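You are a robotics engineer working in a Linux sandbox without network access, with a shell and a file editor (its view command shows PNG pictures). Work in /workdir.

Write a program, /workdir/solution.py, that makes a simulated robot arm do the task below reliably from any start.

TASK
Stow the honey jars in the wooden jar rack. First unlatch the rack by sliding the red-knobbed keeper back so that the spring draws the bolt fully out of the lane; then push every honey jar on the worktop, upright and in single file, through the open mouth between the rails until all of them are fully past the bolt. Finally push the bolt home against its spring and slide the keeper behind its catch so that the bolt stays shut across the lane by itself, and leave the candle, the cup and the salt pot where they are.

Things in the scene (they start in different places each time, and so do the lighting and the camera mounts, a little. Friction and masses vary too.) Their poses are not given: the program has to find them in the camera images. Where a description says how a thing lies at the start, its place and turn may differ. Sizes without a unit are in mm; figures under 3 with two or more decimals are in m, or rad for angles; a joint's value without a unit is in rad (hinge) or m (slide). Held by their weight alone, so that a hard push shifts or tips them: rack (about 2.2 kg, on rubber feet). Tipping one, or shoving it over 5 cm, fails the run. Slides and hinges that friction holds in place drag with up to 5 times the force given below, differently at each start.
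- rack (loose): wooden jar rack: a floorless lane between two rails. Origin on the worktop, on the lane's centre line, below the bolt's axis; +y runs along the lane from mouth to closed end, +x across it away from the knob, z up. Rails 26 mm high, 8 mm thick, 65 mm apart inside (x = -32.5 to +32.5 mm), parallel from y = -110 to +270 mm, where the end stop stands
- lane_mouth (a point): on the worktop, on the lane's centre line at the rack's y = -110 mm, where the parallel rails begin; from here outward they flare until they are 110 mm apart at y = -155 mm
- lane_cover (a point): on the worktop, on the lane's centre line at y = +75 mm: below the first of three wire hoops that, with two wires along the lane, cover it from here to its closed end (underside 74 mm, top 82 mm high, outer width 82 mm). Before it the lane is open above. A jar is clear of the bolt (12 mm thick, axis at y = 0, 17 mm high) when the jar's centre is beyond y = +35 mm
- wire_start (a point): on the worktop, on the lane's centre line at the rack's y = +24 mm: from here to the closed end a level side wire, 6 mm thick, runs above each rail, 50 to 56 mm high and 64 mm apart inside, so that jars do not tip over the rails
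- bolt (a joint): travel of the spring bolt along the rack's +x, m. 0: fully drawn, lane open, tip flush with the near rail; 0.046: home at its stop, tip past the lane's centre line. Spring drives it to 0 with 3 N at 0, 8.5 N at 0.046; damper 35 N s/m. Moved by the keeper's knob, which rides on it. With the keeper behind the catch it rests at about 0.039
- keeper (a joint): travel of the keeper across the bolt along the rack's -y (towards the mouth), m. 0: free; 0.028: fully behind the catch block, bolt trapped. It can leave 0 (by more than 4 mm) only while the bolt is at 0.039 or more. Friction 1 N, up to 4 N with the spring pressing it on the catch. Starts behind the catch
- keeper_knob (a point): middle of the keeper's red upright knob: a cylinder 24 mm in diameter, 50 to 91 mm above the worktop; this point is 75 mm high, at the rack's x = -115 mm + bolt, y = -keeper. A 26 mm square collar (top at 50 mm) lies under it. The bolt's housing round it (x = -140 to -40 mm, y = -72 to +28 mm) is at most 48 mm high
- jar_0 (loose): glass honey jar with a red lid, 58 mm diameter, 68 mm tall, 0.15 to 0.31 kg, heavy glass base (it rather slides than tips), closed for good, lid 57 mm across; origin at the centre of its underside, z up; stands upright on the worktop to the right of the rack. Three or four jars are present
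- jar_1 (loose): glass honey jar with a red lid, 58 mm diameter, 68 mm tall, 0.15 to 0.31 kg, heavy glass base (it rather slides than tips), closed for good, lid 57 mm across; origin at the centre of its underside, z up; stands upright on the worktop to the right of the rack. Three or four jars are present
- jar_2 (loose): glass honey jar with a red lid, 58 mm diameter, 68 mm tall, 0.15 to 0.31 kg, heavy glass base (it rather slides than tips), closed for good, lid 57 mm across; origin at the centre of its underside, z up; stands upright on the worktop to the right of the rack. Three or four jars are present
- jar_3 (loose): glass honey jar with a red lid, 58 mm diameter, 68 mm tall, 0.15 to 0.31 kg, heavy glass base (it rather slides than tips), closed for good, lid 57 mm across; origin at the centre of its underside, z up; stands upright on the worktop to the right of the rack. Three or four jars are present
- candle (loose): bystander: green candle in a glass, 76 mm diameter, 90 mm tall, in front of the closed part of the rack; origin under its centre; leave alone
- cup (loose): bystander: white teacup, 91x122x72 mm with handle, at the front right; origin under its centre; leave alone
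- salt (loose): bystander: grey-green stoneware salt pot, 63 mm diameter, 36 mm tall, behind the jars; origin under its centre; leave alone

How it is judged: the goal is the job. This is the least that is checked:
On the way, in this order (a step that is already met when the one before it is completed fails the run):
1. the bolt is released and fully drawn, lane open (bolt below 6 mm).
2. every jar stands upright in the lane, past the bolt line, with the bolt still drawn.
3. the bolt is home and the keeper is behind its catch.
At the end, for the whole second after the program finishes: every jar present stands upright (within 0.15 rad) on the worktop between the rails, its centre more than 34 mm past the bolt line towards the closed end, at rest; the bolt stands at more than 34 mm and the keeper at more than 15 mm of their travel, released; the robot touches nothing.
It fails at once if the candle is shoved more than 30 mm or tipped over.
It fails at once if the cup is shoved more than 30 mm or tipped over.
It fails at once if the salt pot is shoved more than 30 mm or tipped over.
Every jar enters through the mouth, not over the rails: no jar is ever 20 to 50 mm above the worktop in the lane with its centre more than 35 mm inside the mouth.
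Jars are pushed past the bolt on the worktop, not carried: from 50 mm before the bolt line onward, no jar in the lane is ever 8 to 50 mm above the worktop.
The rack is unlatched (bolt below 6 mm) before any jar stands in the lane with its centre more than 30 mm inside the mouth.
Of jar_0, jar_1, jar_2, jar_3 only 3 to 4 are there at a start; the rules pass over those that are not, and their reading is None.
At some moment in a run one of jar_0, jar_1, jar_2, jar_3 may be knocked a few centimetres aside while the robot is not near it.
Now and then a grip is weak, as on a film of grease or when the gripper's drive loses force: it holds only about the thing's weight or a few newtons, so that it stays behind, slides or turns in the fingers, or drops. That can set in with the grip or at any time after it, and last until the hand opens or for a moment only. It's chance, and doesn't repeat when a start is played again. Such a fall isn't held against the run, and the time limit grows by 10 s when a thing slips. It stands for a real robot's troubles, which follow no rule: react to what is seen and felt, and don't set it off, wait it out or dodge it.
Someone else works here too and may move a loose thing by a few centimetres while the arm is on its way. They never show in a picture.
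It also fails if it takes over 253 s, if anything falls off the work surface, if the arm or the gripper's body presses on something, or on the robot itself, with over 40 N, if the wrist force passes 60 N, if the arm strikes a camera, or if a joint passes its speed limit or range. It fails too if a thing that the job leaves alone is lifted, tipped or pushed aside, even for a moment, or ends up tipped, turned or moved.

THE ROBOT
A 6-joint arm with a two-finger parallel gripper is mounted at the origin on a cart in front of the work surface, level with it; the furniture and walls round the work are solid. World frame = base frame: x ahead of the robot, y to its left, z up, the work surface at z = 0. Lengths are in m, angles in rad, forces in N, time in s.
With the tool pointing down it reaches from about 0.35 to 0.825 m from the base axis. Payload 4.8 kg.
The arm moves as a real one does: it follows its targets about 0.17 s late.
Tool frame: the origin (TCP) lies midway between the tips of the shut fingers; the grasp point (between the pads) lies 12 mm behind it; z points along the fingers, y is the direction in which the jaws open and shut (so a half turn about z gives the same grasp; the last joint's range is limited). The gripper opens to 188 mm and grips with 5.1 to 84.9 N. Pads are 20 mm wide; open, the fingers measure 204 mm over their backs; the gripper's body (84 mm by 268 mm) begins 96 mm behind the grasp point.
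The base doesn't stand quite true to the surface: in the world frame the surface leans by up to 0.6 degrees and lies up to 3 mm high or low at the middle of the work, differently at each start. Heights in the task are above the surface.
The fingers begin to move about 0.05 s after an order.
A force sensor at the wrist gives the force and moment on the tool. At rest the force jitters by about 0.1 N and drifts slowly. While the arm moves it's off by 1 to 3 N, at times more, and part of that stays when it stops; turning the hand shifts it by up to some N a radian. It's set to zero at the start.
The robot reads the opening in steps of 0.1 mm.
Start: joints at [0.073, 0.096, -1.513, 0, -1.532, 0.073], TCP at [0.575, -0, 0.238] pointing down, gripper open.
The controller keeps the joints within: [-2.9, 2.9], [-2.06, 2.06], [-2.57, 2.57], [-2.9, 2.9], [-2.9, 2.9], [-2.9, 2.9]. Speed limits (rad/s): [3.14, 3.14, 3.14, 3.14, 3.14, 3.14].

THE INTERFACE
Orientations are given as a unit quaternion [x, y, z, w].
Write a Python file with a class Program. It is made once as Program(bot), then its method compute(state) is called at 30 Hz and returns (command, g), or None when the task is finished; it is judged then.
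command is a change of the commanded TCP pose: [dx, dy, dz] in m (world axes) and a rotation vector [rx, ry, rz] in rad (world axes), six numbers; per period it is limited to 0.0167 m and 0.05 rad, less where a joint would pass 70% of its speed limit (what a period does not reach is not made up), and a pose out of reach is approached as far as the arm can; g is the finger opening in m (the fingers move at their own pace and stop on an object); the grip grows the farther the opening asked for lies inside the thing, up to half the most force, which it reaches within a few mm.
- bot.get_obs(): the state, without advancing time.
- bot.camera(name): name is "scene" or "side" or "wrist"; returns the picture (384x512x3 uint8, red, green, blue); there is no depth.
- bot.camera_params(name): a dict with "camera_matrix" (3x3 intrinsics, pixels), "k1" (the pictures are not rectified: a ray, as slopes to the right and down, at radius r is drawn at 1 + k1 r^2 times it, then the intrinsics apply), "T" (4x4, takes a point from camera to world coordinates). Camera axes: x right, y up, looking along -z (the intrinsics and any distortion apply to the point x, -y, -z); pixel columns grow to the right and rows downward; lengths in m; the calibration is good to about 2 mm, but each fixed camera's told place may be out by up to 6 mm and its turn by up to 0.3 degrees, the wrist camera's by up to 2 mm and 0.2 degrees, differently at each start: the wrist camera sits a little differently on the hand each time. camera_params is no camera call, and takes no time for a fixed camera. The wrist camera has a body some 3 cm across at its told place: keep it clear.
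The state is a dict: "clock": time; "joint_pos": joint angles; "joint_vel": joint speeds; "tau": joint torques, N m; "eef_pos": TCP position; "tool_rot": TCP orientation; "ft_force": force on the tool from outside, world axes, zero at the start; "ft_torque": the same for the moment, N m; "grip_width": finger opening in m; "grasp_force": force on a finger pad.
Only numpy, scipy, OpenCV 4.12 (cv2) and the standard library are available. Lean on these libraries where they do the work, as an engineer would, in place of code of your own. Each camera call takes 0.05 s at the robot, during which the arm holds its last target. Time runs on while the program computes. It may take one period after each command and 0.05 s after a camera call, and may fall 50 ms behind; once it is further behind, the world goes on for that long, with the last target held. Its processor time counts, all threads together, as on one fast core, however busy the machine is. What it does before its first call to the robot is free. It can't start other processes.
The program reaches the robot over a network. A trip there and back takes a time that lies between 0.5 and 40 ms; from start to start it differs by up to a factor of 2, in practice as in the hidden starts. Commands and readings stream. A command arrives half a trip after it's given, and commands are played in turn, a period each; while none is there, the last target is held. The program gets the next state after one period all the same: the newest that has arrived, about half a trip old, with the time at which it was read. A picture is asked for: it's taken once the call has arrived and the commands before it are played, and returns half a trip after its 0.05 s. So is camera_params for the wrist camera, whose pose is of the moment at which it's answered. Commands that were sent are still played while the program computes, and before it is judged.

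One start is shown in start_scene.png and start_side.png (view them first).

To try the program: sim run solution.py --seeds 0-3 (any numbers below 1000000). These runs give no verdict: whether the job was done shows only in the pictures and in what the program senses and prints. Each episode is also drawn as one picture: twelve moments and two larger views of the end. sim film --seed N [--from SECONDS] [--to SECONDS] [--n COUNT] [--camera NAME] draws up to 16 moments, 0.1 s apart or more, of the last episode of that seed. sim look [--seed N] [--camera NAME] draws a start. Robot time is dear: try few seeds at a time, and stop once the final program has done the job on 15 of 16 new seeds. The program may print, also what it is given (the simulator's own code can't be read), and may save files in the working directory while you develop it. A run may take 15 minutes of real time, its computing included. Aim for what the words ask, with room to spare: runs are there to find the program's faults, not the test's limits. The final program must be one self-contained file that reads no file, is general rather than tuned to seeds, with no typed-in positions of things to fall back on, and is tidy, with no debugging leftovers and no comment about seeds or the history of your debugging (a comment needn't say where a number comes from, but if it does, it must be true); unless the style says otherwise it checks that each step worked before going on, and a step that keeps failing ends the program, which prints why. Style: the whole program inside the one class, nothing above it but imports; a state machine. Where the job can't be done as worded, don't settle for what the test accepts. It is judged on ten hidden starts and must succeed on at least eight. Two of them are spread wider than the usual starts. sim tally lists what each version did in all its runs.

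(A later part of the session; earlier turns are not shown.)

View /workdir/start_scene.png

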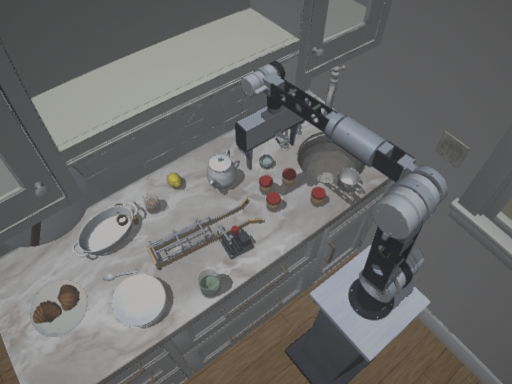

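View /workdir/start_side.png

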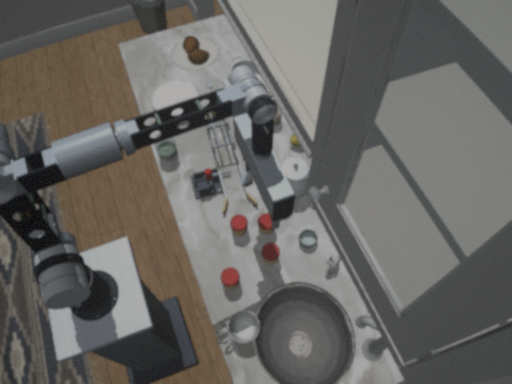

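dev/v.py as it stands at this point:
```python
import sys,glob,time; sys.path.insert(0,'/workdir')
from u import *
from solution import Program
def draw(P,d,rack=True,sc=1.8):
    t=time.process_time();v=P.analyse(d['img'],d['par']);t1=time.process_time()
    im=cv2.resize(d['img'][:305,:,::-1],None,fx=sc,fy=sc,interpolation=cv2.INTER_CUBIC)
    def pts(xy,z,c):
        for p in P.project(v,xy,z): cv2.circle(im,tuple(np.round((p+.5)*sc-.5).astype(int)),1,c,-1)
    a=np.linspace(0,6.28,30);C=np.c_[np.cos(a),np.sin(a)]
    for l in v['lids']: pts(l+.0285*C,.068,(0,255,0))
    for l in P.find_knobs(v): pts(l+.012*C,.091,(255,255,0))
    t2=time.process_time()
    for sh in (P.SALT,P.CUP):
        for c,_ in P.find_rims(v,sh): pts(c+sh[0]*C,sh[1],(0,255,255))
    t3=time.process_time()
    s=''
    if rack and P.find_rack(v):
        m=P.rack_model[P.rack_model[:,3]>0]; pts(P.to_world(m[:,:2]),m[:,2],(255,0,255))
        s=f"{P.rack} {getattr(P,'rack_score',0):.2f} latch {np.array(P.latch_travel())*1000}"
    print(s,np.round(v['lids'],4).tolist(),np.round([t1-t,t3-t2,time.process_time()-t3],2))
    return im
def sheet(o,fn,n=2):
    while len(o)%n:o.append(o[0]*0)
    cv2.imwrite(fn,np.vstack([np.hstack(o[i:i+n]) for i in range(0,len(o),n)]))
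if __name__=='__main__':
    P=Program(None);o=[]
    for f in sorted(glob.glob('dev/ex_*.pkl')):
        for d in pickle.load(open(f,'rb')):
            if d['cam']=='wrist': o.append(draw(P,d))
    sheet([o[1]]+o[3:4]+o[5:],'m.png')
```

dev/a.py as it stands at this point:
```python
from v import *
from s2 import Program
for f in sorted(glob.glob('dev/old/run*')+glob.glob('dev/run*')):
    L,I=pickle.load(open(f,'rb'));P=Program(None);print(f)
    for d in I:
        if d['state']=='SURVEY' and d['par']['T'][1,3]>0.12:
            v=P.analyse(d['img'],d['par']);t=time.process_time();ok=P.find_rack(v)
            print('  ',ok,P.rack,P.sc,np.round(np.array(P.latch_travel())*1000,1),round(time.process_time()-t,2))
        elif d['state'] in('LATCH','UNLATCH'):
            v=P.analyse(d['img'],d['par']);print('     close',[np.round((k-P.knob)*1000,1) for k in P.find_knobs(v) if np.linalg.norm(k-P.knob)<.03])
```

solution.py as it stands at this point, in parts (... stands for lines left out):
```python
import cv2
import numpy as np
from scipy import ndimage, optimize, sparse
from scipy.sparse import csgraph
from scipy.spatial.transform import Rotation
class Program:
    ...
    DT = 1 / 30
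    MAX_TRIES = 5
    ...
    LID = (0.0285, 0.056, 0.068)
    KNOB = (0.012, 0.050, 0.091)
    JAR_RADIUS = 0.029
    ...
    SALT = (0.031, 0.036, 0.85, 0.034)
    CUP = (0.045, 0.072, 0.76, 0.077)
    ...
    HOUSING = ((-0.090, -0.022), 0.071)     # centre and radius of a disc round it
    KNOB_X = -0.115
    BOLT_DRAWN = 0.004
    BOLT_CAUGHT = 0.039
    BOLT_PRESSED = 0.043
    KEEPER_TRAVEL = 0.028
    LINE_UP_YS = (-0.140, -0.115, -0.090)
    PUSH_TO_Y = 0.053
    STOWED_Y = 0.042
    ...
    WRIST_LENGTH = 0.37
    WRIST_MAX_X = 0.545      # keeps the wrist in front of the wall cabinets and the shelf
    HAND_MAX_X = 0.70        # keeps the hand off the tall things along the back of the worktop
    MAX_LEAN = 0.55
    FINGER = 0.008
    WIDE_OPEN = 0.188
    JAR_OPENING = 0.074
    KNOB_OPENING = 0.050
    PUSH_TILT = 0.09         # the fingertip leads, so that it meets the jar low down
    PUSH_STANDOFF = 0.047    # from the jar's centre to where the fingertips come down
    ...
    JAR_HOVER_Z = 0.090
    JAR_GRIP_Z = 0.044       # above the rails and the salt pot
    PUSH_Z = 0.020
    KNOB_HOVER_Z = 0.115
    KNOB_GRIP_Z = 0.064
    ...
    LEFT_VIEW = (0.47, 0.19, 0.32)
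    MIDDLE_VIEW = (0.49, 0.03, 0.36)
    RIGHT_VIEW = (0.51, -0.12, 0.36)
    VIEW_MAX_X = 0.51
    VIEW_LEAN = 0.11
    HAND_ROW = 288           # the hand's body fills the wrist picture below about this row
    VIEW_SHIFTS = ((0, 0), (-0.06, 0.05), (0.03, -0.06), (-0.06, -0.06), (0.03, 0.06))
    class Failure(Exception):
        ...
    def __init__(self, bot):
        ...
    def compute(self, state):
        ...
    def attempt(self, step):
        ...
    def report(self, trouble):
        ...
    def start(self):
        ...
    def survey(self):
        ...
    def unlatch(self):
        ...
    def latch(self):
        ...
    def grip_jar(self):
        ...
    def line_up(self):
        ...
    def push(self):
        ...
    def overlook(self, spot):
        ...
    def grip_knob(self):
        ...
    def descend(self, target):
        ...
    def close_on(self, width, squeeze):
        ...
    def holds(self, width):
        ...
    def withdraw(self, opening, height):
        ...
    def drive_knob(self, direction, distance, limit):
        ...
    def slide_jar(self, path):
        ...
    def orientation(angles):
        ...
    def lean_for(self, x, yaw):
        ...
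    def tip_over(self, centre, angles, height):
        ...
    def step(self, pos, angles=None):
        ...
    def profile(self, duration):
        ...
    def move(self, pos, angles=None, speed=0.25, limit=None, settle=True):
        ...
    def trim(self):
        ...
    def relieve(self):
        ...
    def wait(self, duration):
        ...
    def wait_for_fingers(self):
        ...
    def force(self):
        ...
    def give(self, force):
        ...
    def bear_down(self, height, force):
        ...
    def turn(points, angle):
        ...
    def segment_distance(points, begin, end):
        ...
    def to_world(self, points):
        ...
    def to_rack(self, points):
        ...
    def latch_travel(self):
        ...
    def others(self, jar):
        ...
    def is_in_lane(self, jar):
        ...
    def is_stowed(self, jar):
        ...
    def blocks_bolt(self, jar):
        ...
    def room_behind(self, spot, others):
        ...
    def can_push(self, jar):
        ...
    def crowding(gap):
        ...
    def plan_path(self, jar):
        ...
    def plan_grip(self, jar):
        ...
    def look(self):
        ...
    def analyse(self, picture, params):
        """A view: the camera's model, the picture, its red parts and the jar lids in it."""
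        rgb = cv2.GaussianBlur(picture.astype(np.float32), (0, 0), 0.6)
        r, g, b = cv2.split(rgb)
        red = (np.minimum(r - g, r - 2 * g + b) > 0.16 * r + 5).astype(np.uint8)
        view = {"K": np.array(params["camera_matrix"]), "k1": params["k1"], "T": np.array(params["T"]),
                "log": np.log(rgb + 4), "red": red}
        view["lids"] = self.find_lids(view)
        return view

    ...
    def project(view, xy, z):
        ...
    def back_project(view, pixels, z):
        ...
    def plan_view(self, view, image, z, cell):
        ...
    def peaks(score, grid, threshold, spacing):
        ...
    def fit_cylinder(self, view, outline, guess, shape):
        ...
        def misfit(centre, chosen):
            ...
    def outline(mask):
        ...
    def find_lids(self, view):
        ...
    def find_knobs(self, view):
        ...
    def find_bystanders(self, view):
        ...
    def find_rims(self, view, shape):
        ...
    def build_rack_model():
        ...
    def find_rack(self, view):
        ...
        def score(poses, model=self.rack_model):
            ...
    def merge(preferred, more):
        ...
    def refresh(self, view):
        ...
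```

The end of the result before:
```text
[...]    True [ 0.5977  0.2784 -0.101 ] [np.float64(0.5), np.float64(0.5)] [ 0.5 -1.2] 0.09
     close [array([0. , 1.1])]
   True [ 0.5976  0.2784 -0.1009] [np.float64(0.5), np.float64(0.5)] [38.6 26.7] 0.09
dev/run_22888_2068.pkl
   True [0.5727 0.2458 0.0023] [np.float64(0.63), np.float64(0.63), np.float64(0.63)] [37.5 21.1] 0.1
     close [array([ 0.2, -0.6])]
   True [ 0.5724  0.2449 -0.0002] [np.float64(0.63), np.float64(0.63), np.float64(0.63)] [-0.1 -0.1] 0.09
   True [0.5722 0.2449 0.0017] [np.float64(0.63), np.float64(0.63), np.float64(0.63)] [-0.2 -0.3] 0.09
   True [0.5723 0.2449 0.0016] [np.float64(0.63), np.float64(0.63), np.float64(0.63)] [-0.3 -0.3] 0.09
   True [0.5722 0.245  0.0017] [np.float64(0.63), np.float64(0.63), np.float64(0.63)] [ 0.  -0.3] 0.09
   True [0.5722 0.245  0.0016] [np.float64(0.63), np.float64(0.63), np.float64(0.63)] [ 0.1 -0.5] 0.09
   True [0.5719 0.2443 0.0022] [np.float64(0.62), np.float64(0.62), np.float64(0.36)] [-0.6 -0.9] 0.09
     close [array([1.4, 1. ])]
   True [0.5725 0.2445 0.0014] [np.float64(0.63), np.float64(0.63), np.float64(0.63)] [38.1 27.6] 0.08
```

```bash
cd /workdir; cat > dev/a.py <<'E'
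from v import *
L,I=pickle.load(open('dev/run_22888_2068.pkl','rb'));o=[]
W=[d for d in I if d['cam']=='wrist']
for d in [d for d in W if d['state']!='SURVEY'][:3]+[W[4]]:
    P=Program(None);im=draw(P,d,False,1.6)
    r,g,b=cv2.split(cv2.GaussianBlur(d['img'].astype('f4'),(0,0),.6));m=(np.minimum(r-g,r-2*g+b)-5)/(r+1)
    c=np.zeros((384,512,3),'u1');c[m>.04]=(255,0,0);c[m>.08]=(0,255,0);c[m>.12]=(0,255,255);c[m>.16]=(0,128,255);c[m>.25]=(0,0,255)
    o+=[im,cv2.resize(c[:305],im.shape[1::-1],interpolation=0)]
sheet(o,'m.png')
for f in sorted(glob.glob('dev/old/run*')+glob.glob('dev/run*')):
    L,I=pickle.load(open(f,'rb'));n=[]
    for d in I[:5]:
        r,g,b=cv2.split(cv2.GaussianBlur(d['img'][:280].astype('f4'),(0,0),.6));m=(np.minimum(r-g,r-2*g+b)-5)/(r+1)
        far=cv2.dilate(cv2.morphologyEx((m>.25).astype('u1'),cv2.MORPH_OPEN,np.ones((3,3))),np.ones((7,7)))==0
        n.append([int(((m>t)&far).sum()) for t in(.04,.08,.12,.16)])
    print(f,np.max(n,0))
E
python3 dev/a.py
```

View /workdir/m.png

```text
 [] [0.02 0.04 0.  ]
 [[0.5388, 0.0301], [0.626, -0.0235]] [0.03 0.04 0.  ]
 [[0.6268, -0.0241], [0.5715, 0.1055]] [0.02 0.04 0.  ]
 [[0.6282, -0.0236], [0.5401, 0.0305], [0.4762, -0.0904]] [0.05 0.1  0.  ]
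dev/old/run_21516_1382.pkl [1 1 0 0]
dev/old/run_21744_1486.pkl [2 1 1 0]
dev/old/run_21744_1489.pkl [2 1 0 0]
dev/old/run_21745_1484.pkl [13  8  4  4]
dev/old/run_21772_1491.pkl [3 1 0 0]
dev/old/run_22087_1692.pkl [2 1 1 0]
dev/old/run_22089_1695.pkl [16 12  9  7]
dev/old/run_22115_1696.pkl [6 6 6 4]
dev/old/run_22131_1697.pkl [99 93 87 74]
dev/run_22875_2067.pkl [88 86 84 78]
dev/run_22888_2068.pkl [730 691 664 618]
```

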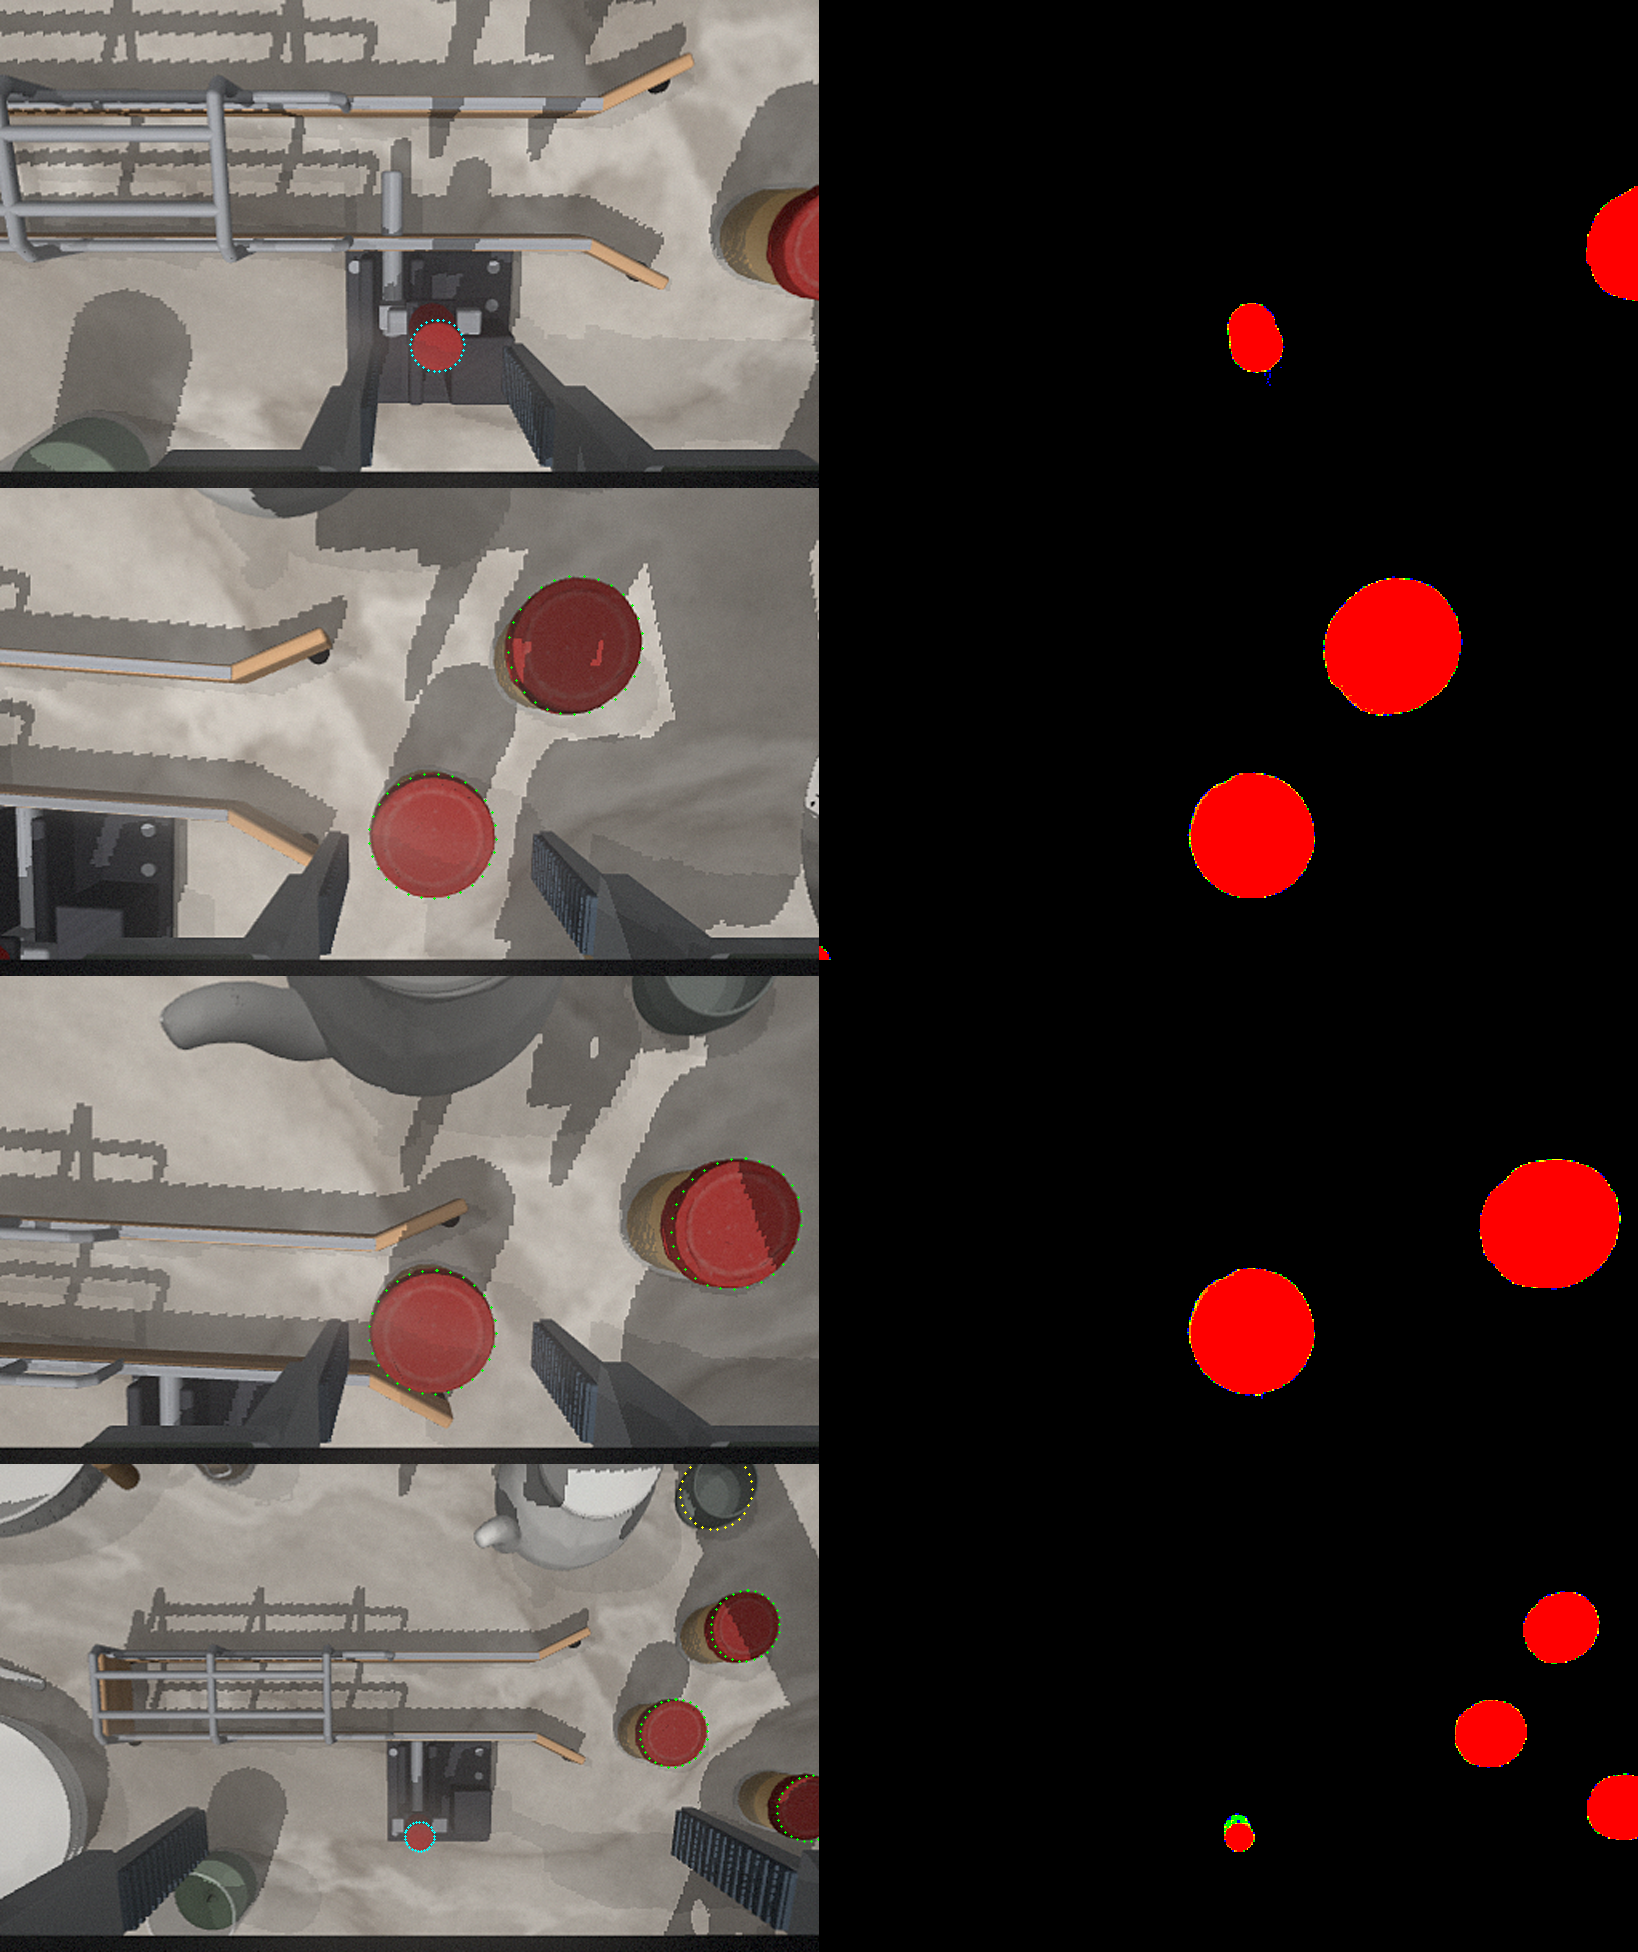

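```bash
cd /workdir; sed -i 's/0.16 \* r + 5/0.10 * r + 5/' solution.py; cat > dev/a.py <<'E'
from v import *
for f in sorted(glob.glob('dev/old/run*')+glob.glob('dev/run*')):
    L,I=pickle.load(open(f,'rb'));P=Program(None);lat=[];n=[]
    for d in I:
        if d['cam']!='wrist':continue
        v=P.analyse(d['img'],d['par']);n.append(len(v['lids']))
        if d['state']=='SURVEY' and d['par']['T'][1,3]>0.12:
            assert P.find_rack(v);lat.append(np.round(np.array(P.latch_travel())*1000,1).tolist())
    print(lat,max(n),[round(P.to_rack(j)[1]*1000) for j in v['lids']])
E
python3 dev/a.py && sim run solution.py --seeds 200-203 && sim run solution.py --seeds 204-207
```

```text
[[38.1, 27.7], [-0.9, 0.2], [-1.0, 0.3], [-0.9, 0.3], [-1.0, 0.1], [-1.1, 0.2], [38.2, 28.9]] 4 [53]
[[38.5, 24.3], [-1.2, 1.0], [-1.0, 1.0], [-1.1, 0.9], [-1.3, 0.7], [38.2, 28.7]] 3 []
[[37.6, 23.9], [-0.3, -0.3], [-0.1, -0.3], [-0.2, -0.1], [-0.2, -0.2], [37.8, 28.1]] 3 [52]
[[39.0, 22.7], [0.0, 0.0], [0.0, 0.0], [-0.0, -0.1], [0.0, -0.2], [38.7, 27.6]] 3 []
[[38.6, 22.9], [0.7, 2.3], [0.5, 2.1], [0.5, 2.3], [0.5, 2.1], [0.5, 2.1], [38.4, 27.7]] 3 []
[[38.5, 24.3], [-0.9, 0.2], [-1.1, 0.1], [-0.9, -0.0], [-0.8, 0.2], [38.1, 28.3]] 3 []
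[[38.3, 20.4], [0.8, -0.8], [1.0, -0.9], [1.3, -0.9], [1.1, -0.8], [38.6, 27.2]] 3 [50, 106]
[[38.7, 20.8], [0.0, -0.1], [-0.0, -0.3], [0.1, -0.2], [-0.1, -0.1], [-0.1, -0.0], [38.5, 27.6]] 4 []
[[38.4, 25.2], [0.3, -1.1], [0.2, -1.1], [0.2, -1.1], [0.2, -1.1], [0.3, -1.2], [38.6, 26.6]] 4 []
[[38.3, 23.7], [0.2, -1.1], [0.1, -1.0], [0.2, -1.0], [0.4, -1.0], [38.4, 26.7]] 3 [49, 112]
[[37.4, 20.9], [-0.4, 0.1], [-0.4, -0.3], [-0.4, -0.2], [-0.3, -0.2], [-0.1, -0.2], [-0.8, -0.8], [37.9, 27.6]] 3 [51, 111, 166]
seed 200: ran (119.66 s, 2.48 s of it while the program computed)
  peaks (forces smoothed over 0.04 s; joint_speed as a share of its limit): {'wrist_N': 17.9, 'joint_speed': 0.27}
  printed:
    6.1 s: 0 of 3 jars stowed, bolt 38 mm, keeper 23 mm
    24.7 s: 0 of 3 jars stowed, bolt 0 mm, keeper -1 mm
    48.1 s: 1 of 3 jars stowed, bolt 0 mm, keeper -1 mm
    73.2 s: 2 of 3 jars stowed, bolt 0 mm, keeper -1 mm
    99.1 s: 3 of 3 jars stowed, bolt 0 mm, keeper -1 mm
    118.1 s: 3 of 3 jars stowed, bolt 38 mm, keeper 27 mm
seed 201: ran (137.48 s, 3.01 s of it while the program computed)
  peaks (forces smoothed over 0.04 s; joint_speed as a share of its limit): {'wrist_N': 18.98, 'joint_speed': 0.37}; upsets: ['jar_2 knocked at 9.7 s']
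  printed:
    4.6 s: 0 of 4 jars stowed, bolt 39 mm, keeper 23 mm
    22.8 s: 0 of 4 jars stowed, bolt 1 mm, keeper -1 mm
    45.6 s: 1 of 4 jars stowed, bolt 1 mm, keeper -1 mm
    70.2 s: 2 of 4 jars stowed, bolt 1 mm, keeper -1 mm
    95.2 s: 3 of 4 jars stowed, bolt 1 mm, keeper -1 mm
    118.6 s: 4 of 4 jars stowed, bolt 1 mm, keeper -1 mm
    136.0 s: 4 of 4 jars stowed, bolt 39 mm, keeper 27 mm
seed 202: ran (139.43 s, 2.98 s of it while the program computed)
  peaks (forces smoothed over 0.04 s; joint_speed as a share of its limit): {'wrist_N': 18.63, 'joint_speed': 0.22}; upsets: ['jar_0 knocked at 38.9 s']
  printed:
    4.6 s: 0 of 4 jars stowed, bolt 39 mm, keeper 22 mm
    23.3 s: 0 of 4 jars stowed, bolt 1 mm, keeper -1 mm
    45.8 s: 1 of 4 jars stowed, bolt 1 mm, keeper -1 mm
    69.9 s: 2 of 4 jars stowed, bolt 1 mm, keeper -1 mm
    94.8 s: 3 of 4 jars stowed, bolt 1 mm, keeper -1 mm
    120.1 s: 4 of 4 jars stowed, bolt 1 mm, keeper -1 mm
    137.9 s: 4 of 4 jars stowed, bolt 39 mm, keeper 27 mm
seed 203: ran (136.27 s, 2.42 s of it while the program computed)
  peaks (forces smoothed over 0.04 s; joint_speed as a share of its limit): {'wrist_N': 18.38, 'joint_speed': 0.26}; upsets: ['jar_3 knocked at 14.6 s', 'jar_0 was moved 23 mm at 24.9 s']
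  printed:
    4.6 s: 0 of 4 jars stowed, bolt 38 mm, keeper 25 mm
    23.2 s: 0 of 4 jars stowed, bolt 0 mm, keeper -1 mm
    25.7 s, GRIP_JAR: the jars have shifted
    46.3 s: 1 of 4 jars stowed, bolt 1 mm, keeper -1 mm
    69.4 s: 2 of 4 jars stowed, bolt 1 mm, keeper -1 mm
    93.1 s: 3 of 4 jars stowed, bolt 0 mm, keeper -1 mm
    117.0 s: 4 of 4 jars stowed, bolt 1 mm, keeper -1 mm
    134.8 s: 4 of 4 jars stowed, bolt 38 mm, keeper 27 mm
seed 200 drawn, picture: /workdir/pics/film_27_200.png
seed 201 drawn, picture: /workdir/pics/film_27_201.png
seed 202 drawn, picture: /workdir/pics/film_27_202.png
seed 203 drawn, picture: /workdir/pics/film_27_203.png
4 run
seed 204: ran (141.29 s, 3.17 s of it while the program computed)
  peaks (forces smoothed over 0.04 s; joint_speed as a share of its limit): {'wrist_N': 18.37, 'joint_speed': 0.29}; upsets: ['jar_0 knocked at 21.5 s']
  printed:
    4.4 s: 0 of 4 jars stowed, bolt 38 mm, keeper 25 mm
    22.9 s, SURVEY: 5 upright jars were seen, 3 expected
    27.8 s: 0 of 4 jars stowed, bolt -1 mm, keeper -1 mm
    49.7 s: 1 of 4 jars stowed, bolt -1 mm, keeper -0 mm
    74.0 s: 2 of 4 jars stowed, bolt -1 mm, keeper -0 mm
    97.5 s: 3 of 4 jars stowed, bolt -1 mm, keeper -0 mm
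    122.6 s: 4 of 4 jars stowed, bolt -1 mm, keeper -0 mm
    139.7 s: 4 of 4 jars stowed, bolt 38 mm, keeper 28 mm
seed 205: ran (135.24 s, 2.42 s of it while the program computed)
  peaks (forces smoothed over 0.04 s; joint_speed as a share of its limit): {'wrist_N': 17.54, 'joint_speed': 0.26}; upsets: ['jar_0 knocked at 12.1 s', 'jar_0 was moved 21 mm at 23.8 s']
  printed:
    4.5 s: 0 of 4 jars stowed, bolt 38 mm, keeper 21 mm
    21.8 s: 0 of 4 jars stowed, bolt -0 mm, keeper -1 mm
    43.7 s: 1 of 4 jars stowed, bolt -0 mm, keeper -1 mm
    67.0 s: 2 of 4 jars stowed, bolt 0 mm, keeper -1 mm
    91.4 s: 3 of 4 jars stowed, bolt 0 mm, keeper -1 mm
    116.1 s: 4 of 4 jars stowed, bolt -0 mm, keeper -1 mm
    133.7 s: 4 of 4 jars stowed, bolt 38 mm, keeper 27 mm
seed 206: ran (139.47 s, 2.83 s of it while the program computed)
  peaks (forces smoothed over 0.04 s; joint_speed as a share of its limit): {'wrist_N': 16.82, 'joint_speed': 0.21}; upsets: ['jar_0 was moved 22 mm at 24.1 s', 'jar_2 knocked at 66.5 s']
  printed:
    4.6 s: 0 of 4 jars stowed, bolt 38 mm, keeper 19 mm
    22.2 s: 0 of 4 jars stowed, bolt 0 mm, keeper -2 mm
    45.4 s: 1 of 4 jars stowed, bolt 0 mm, keeper -2 mm
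    69.7 s: 2 of 4 jars stowed, bolt 1 mm, keeper -2 mm
    94.1 s: 3 of 4 jars stowed, bolt 1 mm, keeper -2 mm
    119.5 s: 4 of 4 jars stowed, bolt 1 mm, keeper -2 mm
    137.9 s: 4 of 4 jars stowed, bolt 38 mm, keeper 26 mm
seed 207: ran (124.12 s, 2.65 s of it while the program computed)
  peaks (forces smoothed over 0.04 s; joint_speed as a share of its limit): {'wrist_N': 19.09, 'joint_speed': 0.19}; upsets: ['jar_0 was moved 16 mm at 7.0 s', 'jar_2 knocked at 41.4 s']
  printed:
    6.0 s: 0 of 3 jars stowed, bolt 38 mm, keeper 23 mm
    25.2 s: 0 of 3 jars stowed, bolt -1 mm, keeper 0 mm
    49.3 s: 1 of 3 jars stowed, bolt -1 mm, keeper -0 mm
    75.7 s: 2 of 3 jars stowed, bolt -1 mm, keeper 0 mm
    103.7 s: 3 of 3 jars stowed, bolt -1 mm, keeper 0 mm
    122.7 s: 3 of 3 jars stowed, bolt 38 mm, keeper 28 mm
seed 204 drawn, picture: /workdir/pics/film_31_204.png
seed 205 drawn, picture: /workdir/pics/film_31_205.png
seed 206 drawn, picture: /workdir/pics/film_31_206.png
seed 207 drawn, picture: /workdir/pics/film_31_207.png
4 run
```

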